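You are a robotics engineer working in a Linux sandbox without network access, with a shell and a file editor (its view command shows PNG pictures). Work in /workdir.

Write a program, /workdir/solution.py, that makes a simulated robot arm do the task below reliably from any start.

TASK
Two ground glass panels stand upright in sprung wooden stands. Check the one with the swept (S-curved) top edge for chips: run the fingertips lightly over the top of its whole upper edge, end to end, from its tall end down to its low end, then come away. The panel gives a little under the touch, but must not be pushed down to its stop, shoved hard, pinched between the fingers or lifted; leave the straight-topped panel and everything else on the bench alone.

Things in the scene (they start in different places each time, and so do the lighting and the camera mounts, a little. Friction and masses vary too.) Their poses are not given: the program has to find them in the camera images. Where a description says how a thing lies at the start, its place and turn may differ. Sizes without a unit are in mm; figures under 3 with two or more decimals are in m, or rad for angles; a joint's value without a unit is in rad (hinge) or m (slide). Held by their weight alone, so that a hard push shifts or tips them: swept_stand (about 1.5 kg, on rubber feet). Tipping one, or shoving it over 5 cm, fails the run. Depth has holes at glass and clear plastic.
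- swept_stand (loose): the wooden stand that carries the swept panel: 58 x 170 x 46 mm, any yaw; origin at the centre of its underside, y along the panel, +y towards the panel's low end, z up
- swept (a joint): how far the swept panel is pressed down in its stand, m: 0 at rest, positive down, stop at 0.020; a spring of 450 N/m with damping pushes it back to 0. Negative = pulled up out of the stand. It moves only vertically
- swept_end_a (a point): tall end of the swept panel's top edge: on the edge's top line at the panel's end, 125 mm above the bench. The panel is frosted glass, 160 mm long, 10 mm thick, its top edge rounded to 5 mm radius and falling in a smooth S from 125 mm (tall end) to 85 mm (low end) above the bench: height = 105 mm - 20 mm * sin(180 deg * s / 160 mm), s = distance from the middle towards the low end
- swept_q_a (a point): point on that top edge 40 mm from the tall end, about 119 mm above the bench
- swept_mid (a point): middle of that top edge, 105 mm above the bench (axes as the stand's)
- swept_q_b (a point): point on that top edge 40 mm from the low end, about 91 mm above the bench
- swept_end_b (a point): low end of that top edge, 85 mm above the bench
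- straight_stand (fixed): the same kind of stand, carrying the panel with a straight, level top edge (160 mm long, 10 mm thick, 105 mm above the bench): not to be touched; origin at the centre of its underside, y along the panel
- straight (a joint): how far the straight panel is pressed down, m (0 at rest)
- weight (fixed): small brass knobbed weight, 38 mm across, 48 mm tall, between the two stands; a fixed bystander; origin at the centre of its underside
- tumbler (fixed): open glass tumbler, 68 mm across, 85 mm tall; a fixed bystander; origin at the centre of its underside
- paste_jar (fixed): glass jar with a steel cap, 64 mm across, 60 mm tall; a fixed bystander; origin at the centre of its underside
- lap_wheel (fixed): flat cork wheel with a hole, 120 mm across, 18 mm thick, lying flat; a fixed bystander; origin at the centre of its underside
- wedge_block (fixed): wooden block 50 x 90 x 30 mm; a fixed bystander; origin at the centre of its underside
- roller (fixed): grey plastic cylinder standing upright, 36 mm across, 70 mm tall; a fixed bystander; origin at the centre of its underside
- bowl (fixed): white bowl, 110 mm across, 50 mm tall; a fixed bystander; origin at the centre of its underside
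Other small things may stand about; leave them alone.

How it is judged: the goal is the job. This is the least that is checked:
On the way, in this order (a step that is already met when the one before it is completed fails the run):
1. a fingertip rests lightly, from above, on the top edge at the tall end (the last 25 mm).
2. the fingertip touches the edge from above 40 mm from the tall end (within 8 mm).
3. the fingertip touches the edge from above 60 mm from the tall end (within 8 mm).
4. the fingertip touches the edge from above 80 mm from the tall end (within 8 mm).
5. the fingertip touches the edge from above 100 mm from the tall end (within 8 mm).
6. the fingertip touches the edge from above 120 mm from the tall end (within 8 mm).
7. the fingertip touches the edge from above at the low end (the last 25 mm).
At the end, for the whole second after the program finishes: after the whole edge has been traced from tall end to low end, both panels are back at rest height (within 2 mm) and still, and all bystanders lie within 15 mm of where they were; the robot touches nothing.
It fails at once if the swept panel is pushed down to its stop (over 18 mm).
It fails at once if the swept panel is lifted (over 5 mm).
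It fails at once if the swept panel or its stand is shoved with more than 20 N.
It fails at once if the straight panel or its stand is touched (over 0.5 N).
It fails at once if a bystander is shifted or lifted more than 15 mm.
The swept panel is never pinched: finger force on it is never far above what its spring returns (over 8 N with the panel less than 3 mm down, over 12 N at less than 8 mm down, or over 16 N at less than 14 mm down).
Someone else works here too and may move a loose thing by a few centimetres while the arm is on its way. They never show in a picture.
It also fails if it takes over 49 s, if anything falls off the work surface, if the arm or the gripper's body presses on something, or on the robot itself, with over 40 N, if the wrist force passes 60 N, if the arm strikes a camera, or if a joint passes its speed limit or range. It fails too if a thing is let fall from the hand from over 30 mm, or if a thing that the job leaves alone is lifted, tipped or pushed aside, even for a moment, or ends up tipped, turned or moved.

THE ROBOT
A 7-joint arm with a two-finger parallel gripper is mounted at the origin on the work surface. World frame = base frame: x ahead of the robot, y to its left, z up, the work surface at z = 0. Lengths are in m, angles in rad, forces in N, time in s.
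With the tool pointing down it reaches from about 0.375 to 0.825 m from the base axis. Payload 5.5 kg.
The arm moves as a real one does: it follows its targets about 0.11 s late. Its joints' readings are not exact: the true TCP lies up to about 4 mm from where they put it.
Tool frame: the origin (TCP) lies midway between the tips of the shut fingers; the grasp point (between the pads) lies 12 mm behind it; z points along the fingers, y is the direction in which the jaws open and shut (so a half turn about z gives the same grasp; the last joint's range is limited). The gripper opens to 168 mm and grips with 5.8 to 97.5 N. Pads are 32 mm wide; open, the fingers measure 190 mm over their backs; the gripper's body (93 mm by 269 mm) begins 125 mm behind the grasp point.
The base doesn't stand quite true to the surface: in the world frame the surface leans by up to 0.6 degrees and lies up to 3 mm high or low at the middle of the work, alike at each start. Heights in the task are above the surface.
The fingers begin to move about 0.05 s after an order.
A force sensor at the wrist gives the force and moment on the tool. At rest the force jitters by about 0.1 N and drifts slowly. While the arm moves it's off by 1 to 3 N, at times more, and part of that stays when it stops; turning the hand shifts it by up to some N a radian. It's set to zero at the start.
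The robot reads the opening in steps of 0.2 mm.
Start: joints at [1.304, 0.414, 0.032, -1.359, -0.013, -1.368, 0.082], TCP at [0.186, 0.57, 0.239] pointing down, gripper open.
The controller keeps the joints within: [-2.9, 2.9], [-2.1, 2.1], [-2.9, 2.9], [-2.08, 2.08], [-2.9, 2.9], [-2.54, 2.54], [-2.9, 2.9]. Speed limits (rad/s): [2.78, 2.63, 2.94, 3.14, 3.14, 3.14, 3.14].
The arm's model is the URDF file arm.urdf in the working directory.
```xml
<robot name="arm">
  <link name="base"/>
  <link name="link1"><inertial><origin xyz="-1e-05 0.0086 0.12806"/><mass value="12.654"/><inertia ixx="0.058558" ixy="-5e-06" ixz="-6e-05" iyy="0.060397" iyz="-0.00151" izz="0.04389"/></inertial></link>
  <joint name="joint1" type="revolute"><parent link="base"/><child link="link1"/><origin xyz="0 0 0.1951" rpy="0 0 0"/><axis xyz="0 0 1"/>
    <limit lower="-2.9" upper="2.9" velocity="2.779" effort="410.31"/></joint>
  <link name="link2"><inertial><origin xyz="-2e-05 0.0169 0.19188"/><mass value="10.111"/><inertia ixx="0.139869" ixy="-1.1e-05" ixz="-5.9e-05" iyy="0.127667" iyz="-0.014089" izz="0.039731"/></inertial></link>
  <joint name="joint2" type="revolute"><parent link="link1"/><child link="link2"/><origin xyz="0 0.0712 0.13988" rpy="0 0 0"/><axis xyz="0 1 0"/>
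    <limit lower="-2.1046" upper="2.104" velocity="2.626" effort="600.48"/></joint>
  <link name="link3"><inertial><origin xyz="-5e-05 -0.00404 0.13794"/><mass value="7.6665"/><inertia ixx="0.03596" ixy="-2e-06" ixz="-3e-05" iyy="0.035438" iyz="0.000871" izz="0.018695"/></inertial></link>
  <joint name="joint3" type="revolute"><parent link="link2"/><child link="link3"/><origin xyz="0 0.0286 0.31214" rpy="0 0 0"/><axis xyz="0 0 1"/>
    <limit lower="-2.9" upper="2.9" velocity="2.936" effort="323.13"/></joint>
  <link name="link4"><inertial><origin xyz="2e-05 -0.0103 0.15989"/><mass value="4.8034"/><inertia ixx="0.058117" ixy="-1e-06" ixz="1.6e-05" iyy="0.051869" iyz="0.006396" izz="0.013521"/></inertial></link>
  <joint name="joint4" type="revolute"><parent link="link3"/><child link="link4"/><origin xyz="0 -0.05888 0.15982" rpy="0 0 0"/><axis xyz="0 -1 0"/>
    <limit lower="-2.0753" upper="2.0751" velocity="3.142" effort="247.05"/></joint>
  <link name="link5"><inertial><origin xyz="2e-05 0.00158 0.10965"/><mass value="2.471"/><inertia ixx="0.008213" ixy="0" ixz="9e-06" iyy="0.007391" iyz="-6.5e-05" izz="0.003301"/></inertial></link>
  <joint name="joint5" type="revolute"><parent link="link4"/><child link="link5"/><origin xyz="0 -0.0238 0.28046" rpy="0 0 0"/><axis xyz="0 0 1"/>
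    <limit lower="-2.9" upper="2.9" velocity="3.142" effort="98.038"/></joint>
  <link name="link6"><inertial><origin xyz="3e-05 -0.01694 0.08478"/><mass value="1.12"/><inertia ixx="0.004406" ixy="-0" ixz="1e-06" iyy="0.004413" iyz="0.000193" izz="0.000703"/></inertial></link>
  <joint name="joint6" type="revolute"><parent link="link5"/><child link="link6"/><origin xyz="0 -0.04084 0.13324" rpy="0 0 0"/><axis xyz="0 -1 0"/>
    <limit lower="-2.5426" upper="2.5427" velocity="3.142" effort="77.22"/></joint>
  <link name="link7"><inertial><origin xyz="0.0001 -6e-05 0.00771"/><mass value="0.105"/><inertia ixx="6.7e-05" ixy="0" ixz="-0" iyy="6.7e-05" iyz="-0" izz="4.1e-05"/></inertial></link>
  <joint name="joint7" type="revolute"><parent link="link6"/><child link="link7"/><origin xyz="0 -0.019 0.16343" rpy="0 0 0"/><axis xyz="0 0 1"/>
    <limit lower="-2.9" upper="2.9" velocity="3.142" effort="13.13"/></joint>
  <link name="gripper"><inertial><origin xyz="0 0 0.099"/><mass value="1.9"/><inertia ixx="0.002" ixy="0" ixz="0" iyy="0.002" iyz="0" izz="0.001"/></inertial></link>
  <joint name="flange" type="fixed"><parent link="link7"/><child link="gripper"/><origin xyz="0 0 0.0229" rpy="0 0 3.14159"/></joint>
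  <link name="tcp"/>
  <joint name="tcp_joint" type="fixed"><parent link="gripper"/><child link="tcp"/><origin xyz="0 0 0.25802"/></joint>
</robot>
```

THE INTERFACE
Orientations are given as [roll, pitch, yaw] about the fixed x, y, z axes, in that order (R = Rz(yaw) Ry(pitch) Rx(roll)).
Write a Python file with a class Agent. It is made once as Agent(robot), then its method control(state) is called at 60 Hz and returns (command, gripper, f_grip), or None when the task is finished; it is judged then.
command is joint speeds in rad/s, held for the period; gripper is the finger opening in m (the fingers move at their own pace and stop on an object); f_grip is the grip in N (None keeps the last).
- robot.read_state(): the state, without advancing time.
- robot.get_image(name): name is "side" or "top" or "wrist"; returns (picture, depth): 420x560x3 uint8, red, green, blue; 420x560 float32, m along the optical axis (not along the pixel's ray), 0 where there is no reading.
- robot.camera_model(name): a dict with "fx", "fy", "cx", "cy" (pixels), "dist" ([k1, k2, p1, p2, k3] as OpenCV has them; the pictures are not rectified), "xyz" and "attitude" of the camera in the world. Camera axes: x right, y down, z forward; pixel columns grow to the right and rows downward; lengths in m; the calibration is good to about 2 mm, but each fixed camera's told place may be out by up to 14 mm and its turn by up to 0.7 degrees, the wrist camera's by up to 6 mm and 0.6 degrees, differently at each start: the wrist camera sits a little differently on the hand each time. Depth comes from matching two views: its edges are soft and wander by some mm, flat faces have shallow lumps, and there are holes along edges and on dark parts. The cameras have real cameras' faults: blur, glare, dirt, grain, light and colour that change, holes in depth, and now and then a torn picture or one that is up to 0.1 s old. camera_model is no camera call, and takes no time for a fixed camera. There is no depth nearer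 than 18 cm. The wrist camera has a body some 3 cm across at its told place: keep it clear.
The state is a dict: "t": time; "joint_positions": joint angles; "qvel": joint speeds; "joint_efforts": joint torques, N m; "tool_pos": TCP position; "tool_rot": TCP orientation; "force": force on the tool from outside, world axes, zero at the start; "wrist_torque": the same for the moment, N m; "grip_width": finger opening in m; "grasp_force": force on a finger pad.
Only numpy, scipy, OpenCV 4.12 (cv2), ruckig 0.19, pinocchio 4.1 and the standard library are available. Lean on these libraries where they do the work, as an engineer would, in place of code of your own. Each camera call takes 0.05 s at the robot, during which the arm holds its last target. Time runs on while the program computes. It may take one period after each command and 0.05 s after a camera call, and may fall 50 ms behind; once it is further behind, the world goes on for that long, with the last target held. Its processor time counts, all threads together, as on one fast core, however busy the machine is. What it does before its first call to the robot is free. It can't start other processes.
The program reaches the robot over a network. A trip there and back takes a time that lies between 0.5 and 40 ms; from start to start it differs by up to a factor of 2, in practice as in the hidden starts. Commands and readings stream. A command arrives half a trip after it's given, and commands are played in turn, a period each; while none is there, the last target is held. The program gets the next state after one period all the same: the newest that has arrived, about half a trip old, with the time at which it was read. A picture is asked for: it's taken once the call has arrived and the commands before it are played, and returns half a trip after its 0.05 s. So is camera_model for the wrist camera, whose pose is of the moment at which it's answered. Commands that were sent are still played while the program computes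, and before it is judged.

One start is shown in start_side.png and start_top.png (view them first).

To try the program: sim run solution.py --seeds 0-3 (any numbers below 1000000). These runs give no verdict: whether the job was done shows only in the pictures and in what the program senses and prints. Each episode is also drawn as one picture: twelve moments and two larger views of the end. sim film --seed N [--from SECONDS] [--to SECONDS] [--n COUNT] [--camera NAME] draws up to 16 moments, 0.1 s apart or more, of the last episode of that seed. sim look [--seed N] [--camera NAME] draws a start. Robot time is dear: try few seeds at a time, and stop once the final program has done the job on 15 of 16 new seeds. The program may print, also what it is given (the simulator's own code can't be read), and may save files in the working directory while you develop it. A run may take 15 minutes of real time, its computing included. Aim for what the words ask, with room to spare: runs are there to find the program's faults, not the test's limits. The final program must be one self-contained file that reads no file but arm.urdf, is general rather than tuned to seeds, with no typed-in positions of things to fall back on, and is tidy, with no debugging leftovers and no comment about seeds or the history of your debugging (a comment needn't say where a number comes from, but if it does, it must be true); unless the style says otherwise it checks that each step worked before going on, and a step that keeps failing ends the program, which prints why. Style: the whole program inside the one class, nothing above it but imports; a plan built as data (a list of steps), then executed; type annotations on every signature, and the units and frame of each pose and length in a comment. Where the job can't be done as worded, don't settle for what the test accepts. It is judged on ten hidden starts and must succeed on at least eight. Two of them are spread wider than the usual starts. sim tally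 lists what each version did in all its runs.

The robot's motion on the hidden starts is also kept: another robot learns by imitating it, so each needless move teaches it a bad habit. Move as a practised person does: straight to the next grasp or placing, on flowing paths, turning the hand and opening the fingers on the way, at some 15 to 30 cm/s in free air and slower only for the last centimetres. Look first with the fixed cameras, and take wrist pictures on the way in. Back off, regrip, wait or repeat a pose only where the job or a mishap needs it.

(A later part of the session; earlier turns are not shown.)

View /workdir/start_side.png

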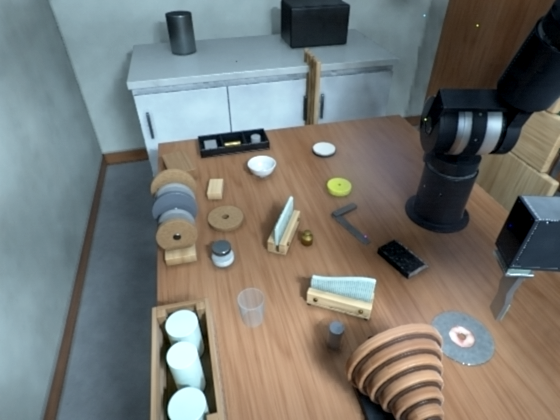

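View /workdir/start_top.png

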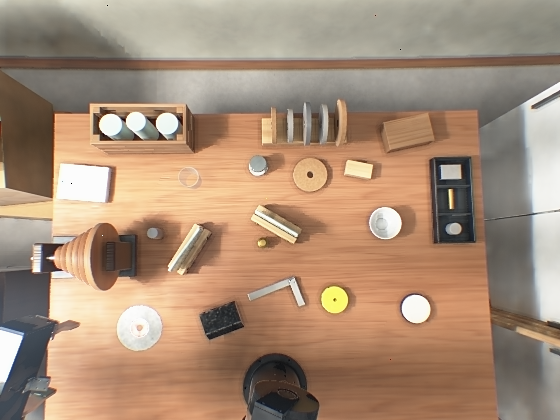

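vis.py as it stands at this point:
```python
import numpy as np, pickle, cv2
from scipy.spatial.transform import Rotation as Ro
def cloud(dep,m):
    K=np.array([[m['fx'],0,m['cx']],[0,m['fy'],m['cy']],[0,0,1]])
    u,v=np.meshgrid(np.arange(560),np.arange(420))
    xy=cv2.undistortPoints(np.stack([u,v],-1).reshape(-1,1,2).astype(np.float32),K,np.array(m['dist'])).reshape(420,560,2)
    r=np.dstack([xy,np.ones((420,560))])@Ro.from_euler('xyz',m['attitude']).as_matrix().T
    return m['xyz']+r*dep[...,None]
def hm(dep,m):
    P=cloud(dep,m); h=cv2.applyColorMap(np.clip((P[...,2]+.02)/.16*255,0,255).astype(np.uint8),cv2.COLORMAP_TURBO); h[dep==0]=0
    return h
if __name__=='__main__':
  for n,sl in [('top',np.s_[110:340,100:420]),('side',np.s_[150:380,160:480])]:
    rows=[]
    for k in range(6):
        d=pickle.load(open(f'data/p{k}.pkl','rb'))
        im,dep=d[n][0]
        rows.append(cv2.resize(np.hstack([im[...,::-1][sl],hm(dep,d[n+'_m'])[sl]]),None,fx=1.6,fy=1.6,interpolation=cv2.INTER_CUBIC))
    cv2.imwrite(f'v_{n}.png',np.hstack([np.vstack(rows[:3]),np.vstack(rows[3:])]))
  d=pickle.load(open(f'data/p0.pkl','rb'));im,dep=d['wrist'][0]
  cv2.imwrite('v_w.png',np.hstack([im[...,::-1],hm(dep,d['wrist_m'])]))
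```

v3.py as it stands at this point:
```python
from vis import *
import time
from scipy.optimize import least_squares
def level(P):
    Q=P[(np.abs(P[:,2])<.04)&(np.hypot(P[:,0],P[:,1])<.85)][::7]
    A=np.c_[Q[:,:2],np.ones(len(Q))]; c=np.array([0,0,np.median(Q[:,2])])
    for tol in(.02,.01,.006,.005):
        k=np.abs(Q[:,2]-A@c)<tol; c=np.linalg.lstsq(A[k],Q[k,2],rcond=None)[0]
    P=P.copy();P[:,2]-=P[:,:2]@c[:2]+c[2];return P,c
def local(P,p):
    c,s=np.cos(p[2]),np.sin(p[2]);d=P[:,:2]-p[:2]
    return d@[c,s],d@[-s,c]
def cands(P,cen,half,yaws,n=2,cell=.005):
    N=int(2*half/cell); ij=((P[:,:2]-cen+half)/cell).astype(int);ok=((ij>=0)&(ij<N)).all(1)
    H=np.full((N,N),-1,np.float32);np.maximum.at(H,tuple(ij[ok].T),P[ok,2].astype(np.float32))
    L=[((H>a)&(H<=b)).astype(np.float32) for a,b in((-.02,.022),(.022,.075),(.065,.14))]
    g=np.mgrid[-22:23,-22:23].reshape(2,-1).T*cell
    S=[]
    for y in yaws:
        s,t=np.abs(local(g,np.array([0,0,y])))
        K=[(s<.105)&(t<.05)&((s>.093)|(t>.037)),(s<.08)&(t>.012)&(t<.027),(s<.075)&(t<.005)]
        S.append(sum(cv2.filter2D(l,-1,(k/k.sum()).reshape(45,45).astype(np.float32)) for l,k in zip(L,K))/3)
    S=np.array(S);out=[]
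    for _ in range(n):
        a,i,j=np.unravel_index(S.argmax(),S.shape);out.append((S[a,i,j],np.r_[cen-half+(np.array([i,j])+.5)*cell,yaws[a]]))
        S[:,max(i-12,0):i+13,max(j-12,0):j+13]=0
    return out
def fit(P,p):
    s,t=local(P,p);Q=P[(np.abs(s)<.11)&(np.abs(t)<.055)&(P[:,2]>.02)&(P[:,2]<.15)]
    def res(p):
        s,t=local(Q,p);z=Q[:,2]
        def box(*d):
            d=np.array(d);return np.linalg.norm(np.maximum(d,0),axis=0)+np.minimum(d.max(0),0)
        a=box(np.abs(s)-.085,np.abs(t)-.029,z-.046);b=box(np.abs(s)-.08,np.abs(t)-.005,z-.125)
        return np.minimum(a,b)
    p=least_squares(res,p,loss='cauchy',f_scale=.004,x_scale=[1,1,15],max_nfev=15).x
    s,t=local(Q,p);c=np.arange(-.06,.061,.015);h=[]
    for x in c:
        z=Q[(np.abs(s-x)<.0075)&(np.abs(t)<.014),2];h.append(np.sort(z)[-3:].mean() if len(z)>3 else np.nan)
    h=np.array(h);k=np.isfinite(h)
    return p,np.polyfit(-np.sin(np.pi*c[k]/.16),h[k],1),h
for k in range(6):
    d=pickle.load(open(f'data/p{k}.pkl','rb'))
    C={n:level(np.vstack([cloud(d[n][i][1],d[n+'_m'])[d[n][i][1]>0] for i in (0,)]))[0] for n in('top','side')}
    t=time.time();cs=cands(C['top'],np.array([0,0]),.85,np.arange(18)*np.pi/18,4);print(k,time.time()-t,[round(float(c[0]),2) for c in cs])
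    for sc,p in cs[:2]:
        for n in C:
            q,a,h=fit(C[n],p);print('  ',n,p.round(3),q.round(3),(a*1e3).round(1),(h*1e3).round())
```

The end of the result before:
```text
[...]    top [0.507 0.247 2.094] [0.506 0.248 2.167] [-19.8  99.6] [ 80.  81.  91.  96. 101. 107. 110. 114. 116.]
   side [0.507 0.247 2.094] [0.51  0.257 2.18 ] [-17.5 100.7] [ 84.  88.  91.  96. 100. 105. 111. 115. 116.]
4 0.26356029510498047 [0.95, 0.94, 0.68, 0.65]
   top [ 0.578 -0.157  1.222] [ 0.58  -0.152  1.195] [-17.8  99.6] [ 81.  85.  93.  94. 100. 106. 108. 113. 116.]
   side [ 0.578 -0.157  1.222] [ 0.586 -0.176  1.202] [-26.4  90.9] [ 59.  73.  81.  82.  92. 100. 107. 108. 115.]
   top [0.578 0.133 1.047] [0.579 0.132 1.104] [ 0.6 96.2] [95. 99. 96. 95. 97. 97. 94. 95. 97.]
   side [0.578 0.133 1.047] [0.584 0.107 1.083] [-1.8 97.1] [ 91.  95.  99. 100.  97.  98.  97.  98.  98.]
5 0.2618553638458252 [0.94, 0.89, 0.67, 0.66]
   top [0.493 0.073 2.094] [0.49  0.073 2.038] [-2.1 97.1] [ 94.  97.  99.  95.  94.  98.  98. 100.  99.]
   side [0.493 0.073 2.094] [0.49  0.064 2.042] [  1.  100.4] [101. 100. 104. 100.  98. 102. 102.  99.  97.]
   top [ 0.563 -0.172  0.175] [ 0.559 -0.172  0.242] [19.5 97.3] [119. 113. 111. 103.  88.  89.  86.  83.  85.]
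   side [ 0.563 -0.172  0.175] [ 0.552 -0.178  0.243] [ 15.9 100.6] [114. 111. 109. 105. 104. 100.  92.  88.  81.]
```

```bash
cd /workdir; cat > solution.py <<'E'
from collections import deque
from typing import Any, Callable, Generator, Optional

import cv2
import numpy as np
import pinocchio as pin
from scipy.interpolate import BSpline
from scipy.optimize import least_squares, lsq_linear
from scipy.spatial.transform import Rotation
from ruckig import InputParameter, Ruckig, Trajectory


class Agent:
    Vec = np.ndarray
    Motion = Generator[np.ndarray, None, Optional[str]]
    DT = 1 / 60
    HALF = 0.080
    MID_HEIGHT = 0.105
    SWEEP = 0.020
    SPRING = 450.0
    CELL = 0.005
    REACH = 0.85
    TIP_HALF = 0.006
    Q_MAX = np.array([2.9, 2.1, 2.9, 2.08, 2.9, 2.54, 2.9]) - 0.03
    QD_MAX = 1.8

    def __init__(self, robot):
        cv2.setNumThreads(1)
        self.robot = robot
        self.model = pin.buildModelFromUrdf("arm.urdf")
        self.data = self.model.createData()
        self.tcp = self.model.getFrameId("tcp")
        self.state = robot.read_state()
        self.q = np.array(self.state["joint_positions"])
        t = self.fk(self.q)
        self.hand = np.r_[t.translation, pin.rpy.matrixToRpy(t.rotation)[2], 0.0]
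        self.opening = 0.168
        self.cameras = {n: robot.camera_model(n) for n in ("top", "side", "wrist")}
        self.rays = {n: self.pixel_rays(m) for n, m in self.cameras.items()}
        self.mount = t.inverse() * self.camera_pose("wrist")
        self.program = self.run()

    def control(self, state):
        self.state = state
        c = next(self.program, None)
        return None if c is None else (c, self.opening, 10.0)

    def fk(self, q):
        pin.framesForwardKinematics(self.model, self.data, q)
        return self.data.oMf[self.tcp].copy()

    def camera_pose(self, n):
        m = self.cameras[n]
        return pin.SE3(pin.rpy.rpyToMatrix(np.array(m["attitude"])), np.array(m["xyz"]))

    def pixel_rays(self, m):
        K = np.array([[m['fx'], 0, m['cx']], [0, m['fy'], m['cy']], [0, 0, 1]])
        uv = np.dstack(np.meshgrid(np.arange(560.), np.arange(420.))).reshape(-1, 1, 2)
        xy = cv2.undistortPoints(uv, K, np.array(m['dist'])).reshape(420, 560, 2)
        return np.dstack([xy, np.ones((420, 560))])

    def drive(self, hand):
        self.hand = hand
        now = self.fk(self.q)
        R = pin.rpy.rpyToMatrix(np.pi + hand[4], 0.0, hand[3])
        err = np.r_[hand[:3] - now.translation, pin.log3(R @ now.rotation.T)]
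        J = pin.computeFrameJacobian(self.model, self.data, self.q, self.tcp, pin.LOCAL_WORLD_ALIGNED)
        w = np.array([1, 1, 1, .05, .05, .05])
        damp = 1e-3 * np.array([1, 1, 3, 1, 3, 1, 1])
        step = self.QD_MAX * self.DT
        dq = lsq_linear(np.vstack([w[:, None] * J, np.diag(damp)]), np.r_[w * err, np.zeros(7)],
                        (np.maximum(-step, .2*(-self.Q_MAX - self.q)), np.minimum(step, .2*(self.Q_MAX - self.q))), method="bvls").x
        self.q = self.q + dq
        return dq / self.DT
E
cat > probe2.py <<'E'
import sys,os,pickle,time
src=open('solution.py').read(); exec(src)
Base=Agent
exec('\n'.join(l for l in open('v3.py').read().split('for k in range(6)')[0].split('\n') if 'vis' not in l))
class Agent(Base):
    def cloud(s,n):
        im,d=s.robot.get_image(n);T=s.camera_pose(n)
        return (s.rays[n]*d[...,None])[d>0]@T.rotation.T+T.translation
    def pic(s,tag):
        s0=s.state;im,d=s.robot.get_image('wrist');s1=s.robot.read_state()
        s.pics.append(dict(tag=tag,im=im,d=d,s0=s0,s1=s1))
    def control(s,st):
        if hasattr(s,'log'): s.log.append(np.r_[st['t'],st['tool_pos'],s.hand[:3],st['force'],st['wrist_torque'],st['joint_positions']-s.q])
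        return Base.control(s,st)
    def go(s,h,T,pics=()):
        h0=s.hand.copy();n=int(T*60)
        for i in range(1,n+1):
            u=i/n;yield s.drive(h0+(h-h0)*(u*u*(3-2*u)))
            if i in [int(p*n) for p in pics]: s.pic('move')
    def run(s):
        s.log=[];s.pics=[]
        P,c=level(s.cloud('top'))
        fs=[fit(P,p) for sc,p in cands(P,np.zeros(2),.85,np.arange(18)*np.pi/18)]
        p,a,_=max(fs,key=lambda f:abs(f[1][0]))
        if a[0]<0:p[2]+=np.pi
        d=np.array([np.cos(p[2]),np.sin(p[2])]);yaw=(p[2]+np.pi/2-.5+np.pi/2)%np.pi-np.pi/2+.5
        s.opening=0.
        e=p[:2]-.068*d
        yield from s.go(np.r_[e,.28,yaw,0],3.5)
        yield from s.go(np.r_[e,.16,yaw,0],1.3,(.3,.5,.7))
        yield from s.go(s.hand,.5); s.pic('still');s.pic('still')
        f0=s.state['force'][2]
        for i in range(200):
            yield s.drive(s.hand-[0,0,.02/60,0,0])
            if s.state['force'][2]-f0>1.8:break
        yield from s.go(s.hand,.6);s.pic('touch')
        h0=s.hand.copy();H=lambda x:.105-.02*np.sin(np.pi*x/.16)
        for u in np.linspace(0,1,220):
            x=-.068+.136*u*u*(3-2*u)
            yield s.drive(np.r_[p[:2]+x*d,h0[2]+H(x-.006)-H(-.074),yaw,0])
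        yield from s.go(s.hand,.5);s.pic('end')
        yield from s.go(s.hand+[0,0,.08,0,0],1)
        yield from s.go(s.hand,.5);s.pic('up')
        pickle.dump(dict(log=np.array(s.log),pics=s.pics,p=p,m=s.cameras['wrist'],mount=s.mount.homogeneous),open(f'data/t{int(p[0]*1e3)}.pkl','wb'))
        print(p)
E
sim run probe2.py --seeds 0-2; ls data pics
```

```text
seed 0: ran (15.77 s, 0.36 s of it while the program computed)
  peaks (forces smoothed over 0.04 s; joint_speed as a share of its limit): {'wrist_N': 5.03, 'joint_speed': 0.11}
  printed:
    [0.52304198 0.24747526 4.84631494]
seed 1: ran (15.87 s, 0.38 s of it while the program computed)
  peaks (forces smoothed over 0.04 s; joint_speed as a share of its limit): {'wrist_N': 4.68, 'joint_speed': 0.24}
  printed:
    [ 0.57964927 -0.15241837  4.32910871]
seed 2: ran (15.72 s, 0.36 s of it while the program computed)
  peaks (forces smoothed over 0.04 s; joint_speed as a share of its limit): {'wrist_N': 5.8, 'joint_speed': 0.1}; upsets: ['swept_stand was moved 19 mm at 5.0 s']
  printed:
    [0.50473283 0.24964588 5.30007996]
seed 0 drawn, picture: /workdir/pics/film_9_0.png
seed 1 drawn, picture: /workdir/pics/film_9_1.png
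seed 2 drawn, picture: /workdir/pics/film_9_2.png
3 run
data:
p0.pkl
p1.pkl
p2.pkl
p3.pkl
p4.pkl
p5.pkl
t504.pkl
t523.pkl
t579.pkl

pics:
film_9_0.png
film_9_1.png
film_9_2.png
```

```bash
cd /workdir; cat > v4.py <<'E'
from vis import *
def plot(t,ys,names,W=1500,H=230):
    im=np.full((H,W,3),255,np.uint8);lo=min(y.min() for y in ys);hi=max(y.max() for y in ys)+1e-9
    X=((t-t[0])/(t[-1]-t[0])*(W-60)+50).astype(int)
    for v in np.linspace(lo,hi,6):
        Y=int(H-10-(v-lo)/(hi-lo)*(H-20));cv2.line(im,(50,Y),(W,Y),(220,)*3);cv2.putText(im,f'{v:.2f}',(0,Y+4),0,.4,(0,0,0))
    for s in range(int(t[0])+1,int(t[-1])+1):
        x=int((s-t[0])/(t[-1]-t[0])*(W-60)+50);cv2.line(im,(x,0),(x,H),(220,)*3);cv2.putText(im,str(s),(x,H-2),0,.4,(0,0,0))
    for i,(y,c) in enumerate(zip(ys,[(0,0,255),(0,160,0),(255,0,0),(0,0,0),(200,0,200)])):
        cv2.polylines(im,[np.c_[X,(H-10-(y-lo)/(hi-lo)*(H-20)).astype(int)].astype(np.int32)],False,c);cv2.putText(im,names[i],(60+110*i,14),0,.5,c)
    return im
if __name__=='__main__':
  R=[];I=[]
  for f in('t523','t579','t504'):
    D=pickle.load(open(f'data/{f}.pkl','rb'));L=D['log']
    R+=[plot(L[:,0],list(L[:,7:10].T),'xyz',H=300),plot(L[:,0],list((L[:,1:4]-L[:,4:7]).T.clip(-.005,.005)*1e3),'xyz',H=130)]
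    print([(p['tag'],round(p['s0']['t'],3),round(p['s1']['t'],3),p['s1']['tool_pos'][2].round(4)) for p in D['pics']], L[-1,13:].round(4))
    I.append(np.hstack([D['pics'][i]['im'][:310,:,::-1] for i in(0,3,5,6)]))
  cv2.imwrite('v.png',np.vstack(R));cv2.imwrite('v_w.png',np.vstack(I))
E
python v4.py
```

View /workdir/v.png

View /workdir/v_w.png

View /workdir/pics/film_9_0.png

```text
[('move', 4.3, 4.35, np.float64(0.2614)), ('move', 4.617, 4.667, np.float64(0.2273)), ('move', 4.917, 4.967, np.float64(0.1937)), ('still', 5.867, 5.925, np.float64(0.1601)), ('still', 5.867, 5.975, np.float64(0.1601)), ('touch', 8.642, 8.692, np.float64(0.1191)), ('end', 12.858, 12.908, np.float64(0.0805)), ('up', 14.408, 14.467, np.float64(0.1607))] [-0.0007 -0.0009 -0.      0.0004  0.0001 -0.     -0.    ]
[('move', 4.308, 4.367, np.float64(0.261)), ('move', 4.633, 4.683, np.float64(0.2273)), ('move', 4.933, 4.983, np.float64(0.1937)), ('still', 5.883, 5.933, np.float64(0.1601)), ('still', 5.883, 5.983, np.float64(0.1601)), ('touch', 8.75, 8.808, np.float64(0.1171)), ('end', 12.975, 13.025, np.float64(0.0786)), ('up', 14.525, 14.575, np.float64(0.1587))] [-0.     -0.0009 -0.0001  0.0004  0.0001 -0.     -0.    ]
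[('move', 4.292, 4.342, np.float64(0.2613)), ('move', 4.608, 4.667, np.float64(0.2262)), ('move', 4.917, 4.967, np.float64(0.1938)), ('still', 5.867, 5.917, np.float64(0.1601)), ('still', 5.867, 5.967, np.float64(0.1601)), ('touch', 8.6, 8.65, np.float64(0.1197)), ('end', 12.817, 12.867, np.float64(0.0812)), ('up', 14.367, 14.425, np.float64(0.1614))] [-0.     -0.0009 -0.0001  0.0004 -0.     -0.     -0.    ]
```

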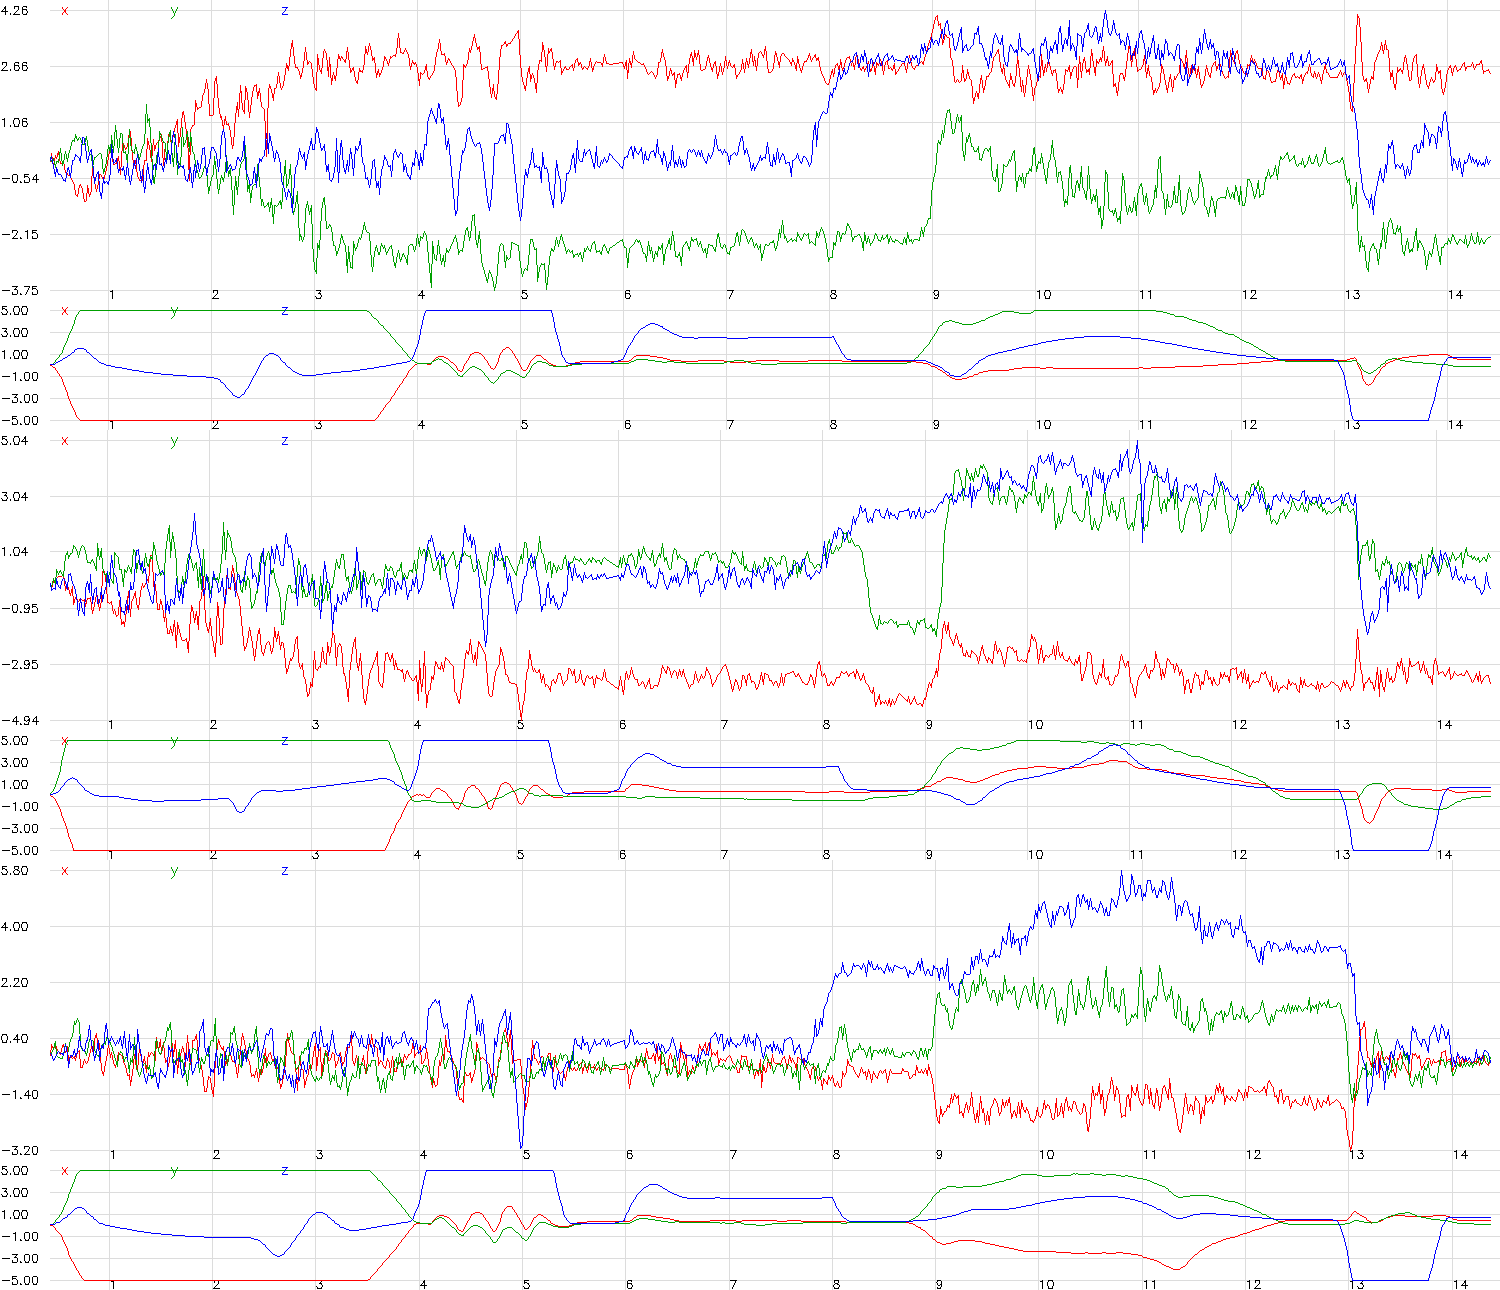

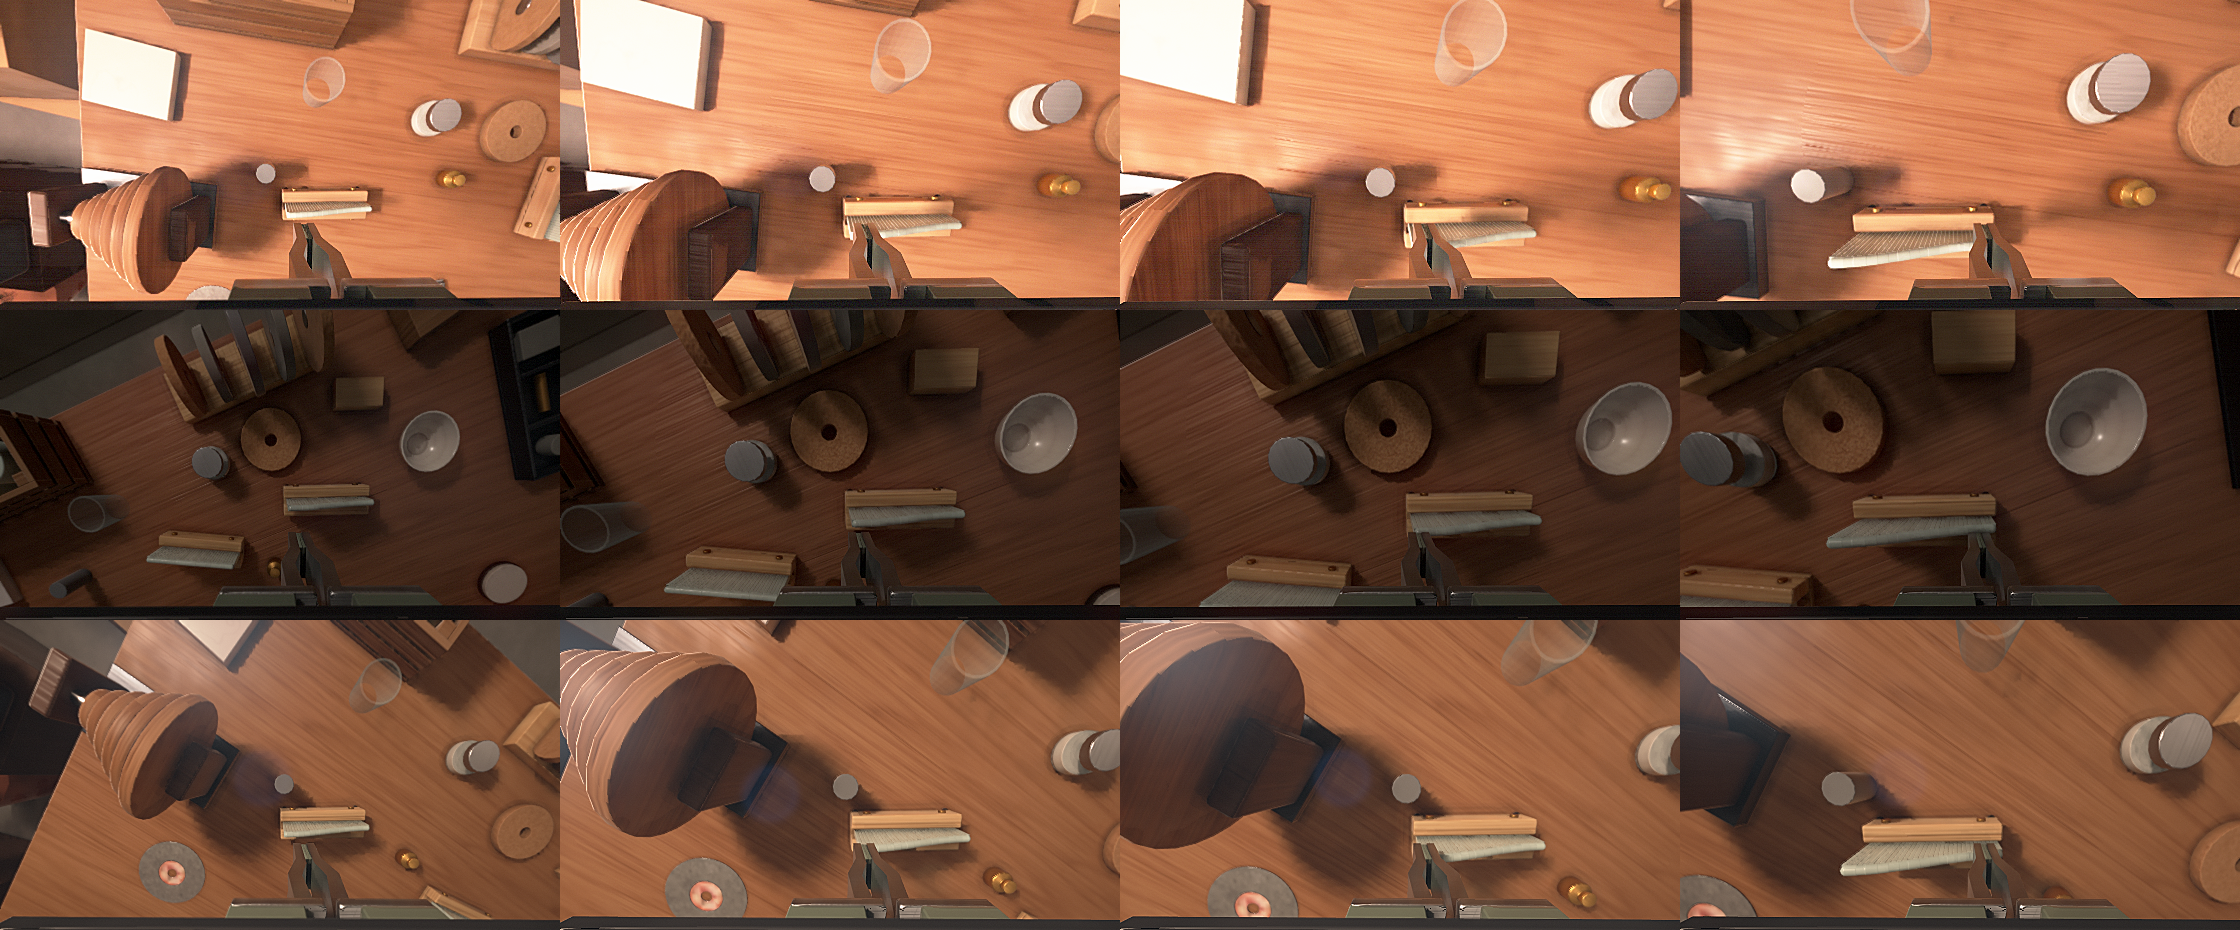

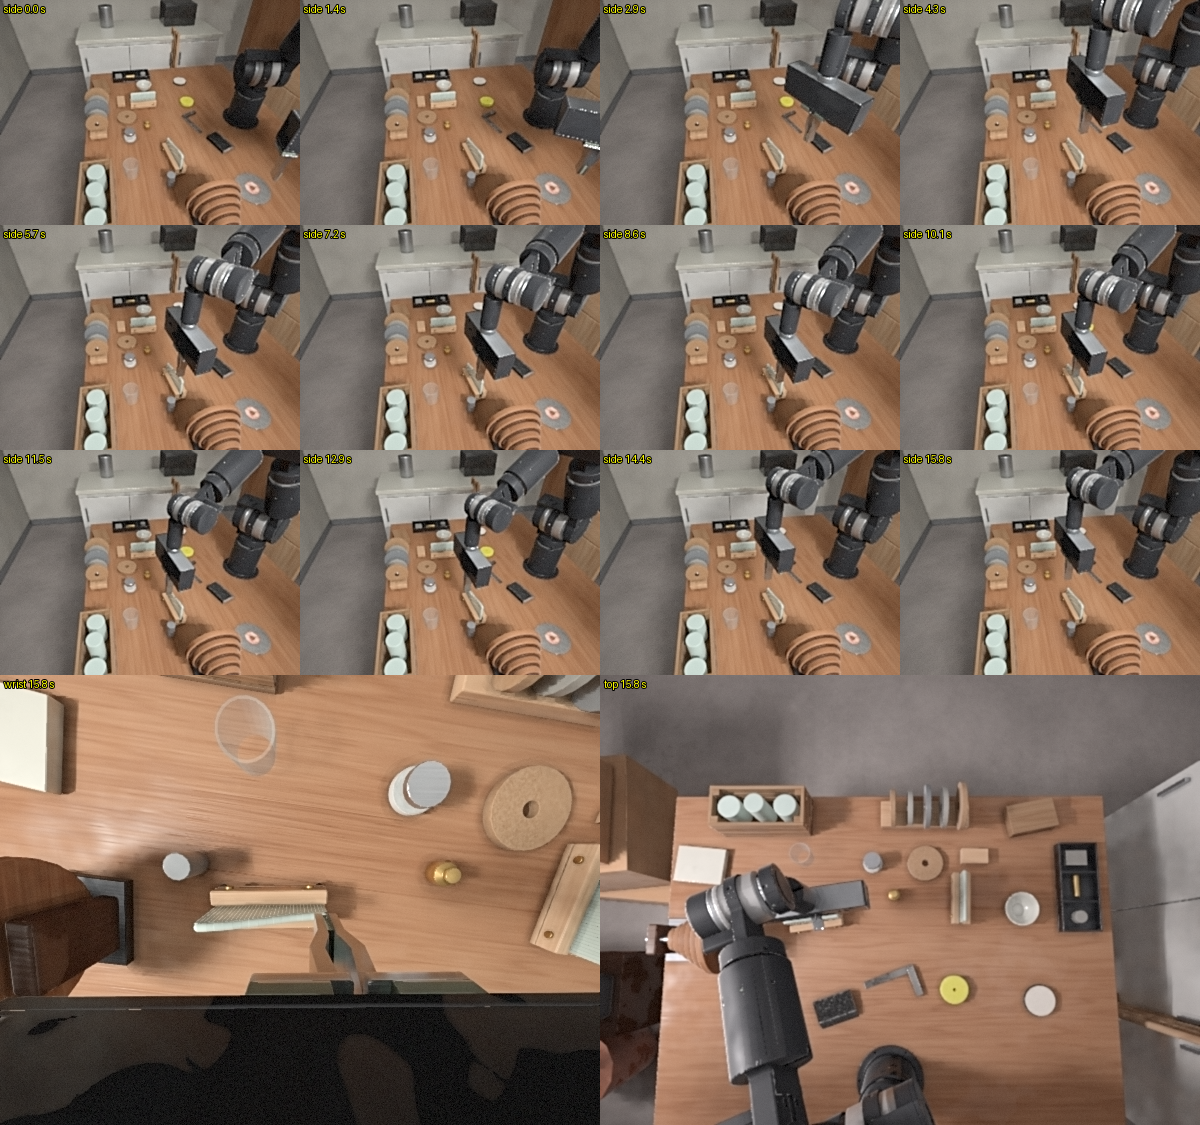

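```bash
cd /workdir; cat > v5.py <<'E'
from vis import *
exec(open('v3.py').read().split('for k in range(6)')[0])
rows=[]
for f in('t523','t579','t504'):
    D=pickle.load(open(f'data/{f}.pkl','rb'));M=D['mount']
    m=dict(D['m'],xyz=M[:3,3],attitude=Ro.from_matrix(M[:3,:3]).as_euler('xyz'))
    p=D['pics'][0];P=cloud(p['d'],m)
    sl=np.s_[205:305,260:370]
    h=cv2.applyColorMap(np.clip((P[...,2]+.07)/.1*255,0,255).astype(np.uint8),cv2.COLORMAP_TURBO);h[p['d']==0]=0
    row=[cv2.resize(x[sl],None,fx=4,fy=4,interpolation=0) for x in(p['im'][...,::-1],h)]
    for a,b in((1,2),(0,2)):
        im=np.full((400,400,3),255,np.uint8);im[::40]=200;im[:,::40]=200;im[280]=0;im[:,200]=0
        for i,c in((0,(255,0,0)),(1,(0,0,255)),(7,(0,160,0))):
            d=D['pics'][i]['d'];Q=cloud(d,m)[d>0];Q=Q[(np.abs(Q[:,:2])<.045).all(1)&(np.abs(Q[:,2]+.02)<.048)]
            for q in Q:cv2.circle(im,(int(200+q[a]*4000),int(280+q[b]*4000)),1,c)
        row.append(im)
    rows.append(np.hstack(row))
    for p in D['pics']:
        P=cloud(p['d'],m)[p['d']>0];P=P[P[:,2]>.012];st=p['s1'];P=P@Ro.from_euler('xyz',st['tool_rot']).as_matrix().T+st['tool_pos']
        P=P[np.abs(P[:,:2]-D['p'][:2]).max(1)<.2];P,c=level(P)
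        sc,q=cands(P,D['p'][:2],.16,D['p'][2]+np.arange(-3,4)*np.pi/18,1)[0]
        q,a,hh=fit(P,q);print(f,p['tag'],round(sc,2),(q*1e3).round(1),(a*1e3).round(1),round(1e3*(c[:2]@q[:2]+c[2]),1),(c[:2]*1e3).round(1))
cv2.imwrite('v.png',np.vstack(rows))
rows=[]
for i in(1,3,5):
    p=D['pics'][i];P=cloud(p['d'],m);st=p['s1'];P=P@Ro.from_euler('xyz',st['tool_rot']).as_matrix().T+st['tool_pos']
    h=cv2.applyColorMap(np.clip(P[...,2]/.14*255,0,255).astype(np.uint8),cv2.COLORMAP_TURBO);h[p['d']==0]=0
    row=[cv2.resize(x[170:270,260:440],None,fx=3,fy=3,interpolation=0) for x in(p['im'][...,::-1],h)]
    Q=P[p['d']>0];s,t=local(Q,q);k=(np.abs(s)<.1)&(np.abs(t)<.04)
    for u,kk,W in((s,k,440),(t,k&(np.abs(s)<.02),300)):
        im=np.full((300,W,3),255,np.uint8);im[::20]=200;im[:,(W//2)%20::20]=200
        y=(280-Q[kk,2]*2000).astype(int);o=(y>=0)&(y<300);im[y[o],(W//2+u[kk]*2000).astype(int)[o]]=0;row.append(im)
    rows.append(np.hstack(row))
cv2.imwrite('v_w.png',np.vstack(rows))
E
python v5.py
```

View /workdir/v.png

View /workdir/v_w.png

```text
t523 move 0.89 [ 505.5  244.1 4853.5] [ 20.5 107.4] -7.1 [-12.1  17.2]
t523 move 0.87 [ 505.6  243.1 4847.8] [ 21.8 108.2] -8.6 [-11.8  17.2]
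t523 move 0.78 [ 505.8  242.7 4849.3] [ 26.  110.3] -8.0 [-12.2  17.3]
t523 still 0.79 [ 506.7  242.5 4850.4] [ 14.4 105.3] -1.3 [-11.2  18. ]
t523 still 0.78 [ 506.7  242.8 4850. ] [ 16.  106.1] -1.3 [-11.2  17.9]
t523 touch 0.75 [ 507.1  241.4 4843.3] [ 3.5 93.7] -1.1 [-11.3  17.8]
t523 end 0.55 [ 507.3  246.4 4854. ] [-0.9 67.3] 0.8 [-9.9 17.5]
t523 up 0.82 [ 507.   246.5 4853.4] [ 11.4 112.5] 0.5 [-10.   17.7]
t579 move 0.95 [ 587.7 -161.1 4349.6] [ 19.6 107.4] -11.3 [-6.5 12.5]
t579 move 0.96 [ 588.1 -160.6 4350.6] [ 19.9 107.4] -11.8 [-6.9 12.3]
t579 move 0.95 [ 587.9 -161.2 4346.3] [ 20.  107.4] -11.1 [-7.2 12.2]
t579 still 0.92 [ 588.5 -162.1 4345.8] [ 22.3 108.8] -4.4 [-5.9 12.2]
t579 still 0.92 [ 588.6 -161.6 4345.3] [ 22.3 109. ] -4.4 [-5.8 12.1]
t579 touch 0.86 [ 588.9 -161.8 4346.3] [13.9 99.8] -4.2 [-5.6 12.1]
t579 end 0.68 [ 590.7 -159.8 4351. ] [-0.3 68.8] -3.0 [-5.3 10.9]
t579 up 0.93 [ 590.8 -158.7 4343.8] [  5.1 115.1] -3.4 [-4.9 11.1]
t504 move 0.94 [ 490.1  242.  5316.6] [ 19.8 106.3] -7.8 [-6.5  5.4]
t504 move 0.86 [ 489.7  242.  5311.5] [ 20.7 107.1] -9.1 [-6.7  4.7]
t504 move 0.8 [ 489.5  242.5 5311. ] [ 27.2 110.8] -8.8 [-6.8  4.6]
t504 still 0.84 [ 506.8  233.7 5309.9] [ 24.5 109.1] -2.2 [-5.5  5.7]
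t504 still 0.83 [ 506.4  234.1 5308.8] [ 24.  109.1] -2.2 [-5.5  5.7]
t504 touch 0.8 [ 506.3  234.3 5304.9] [15.1 99.6] -2.1 [-5.6  5.6]
t504 end 0.62 [ 506.3  238.1 5317. ] [ 1.4 69.9] -2.0 [-4.3  5.3]
t504 up 0.84 [ 506.5  237.4 5313.4] [  2.3 116.9] -2.2 [-4.3  5.5]
```

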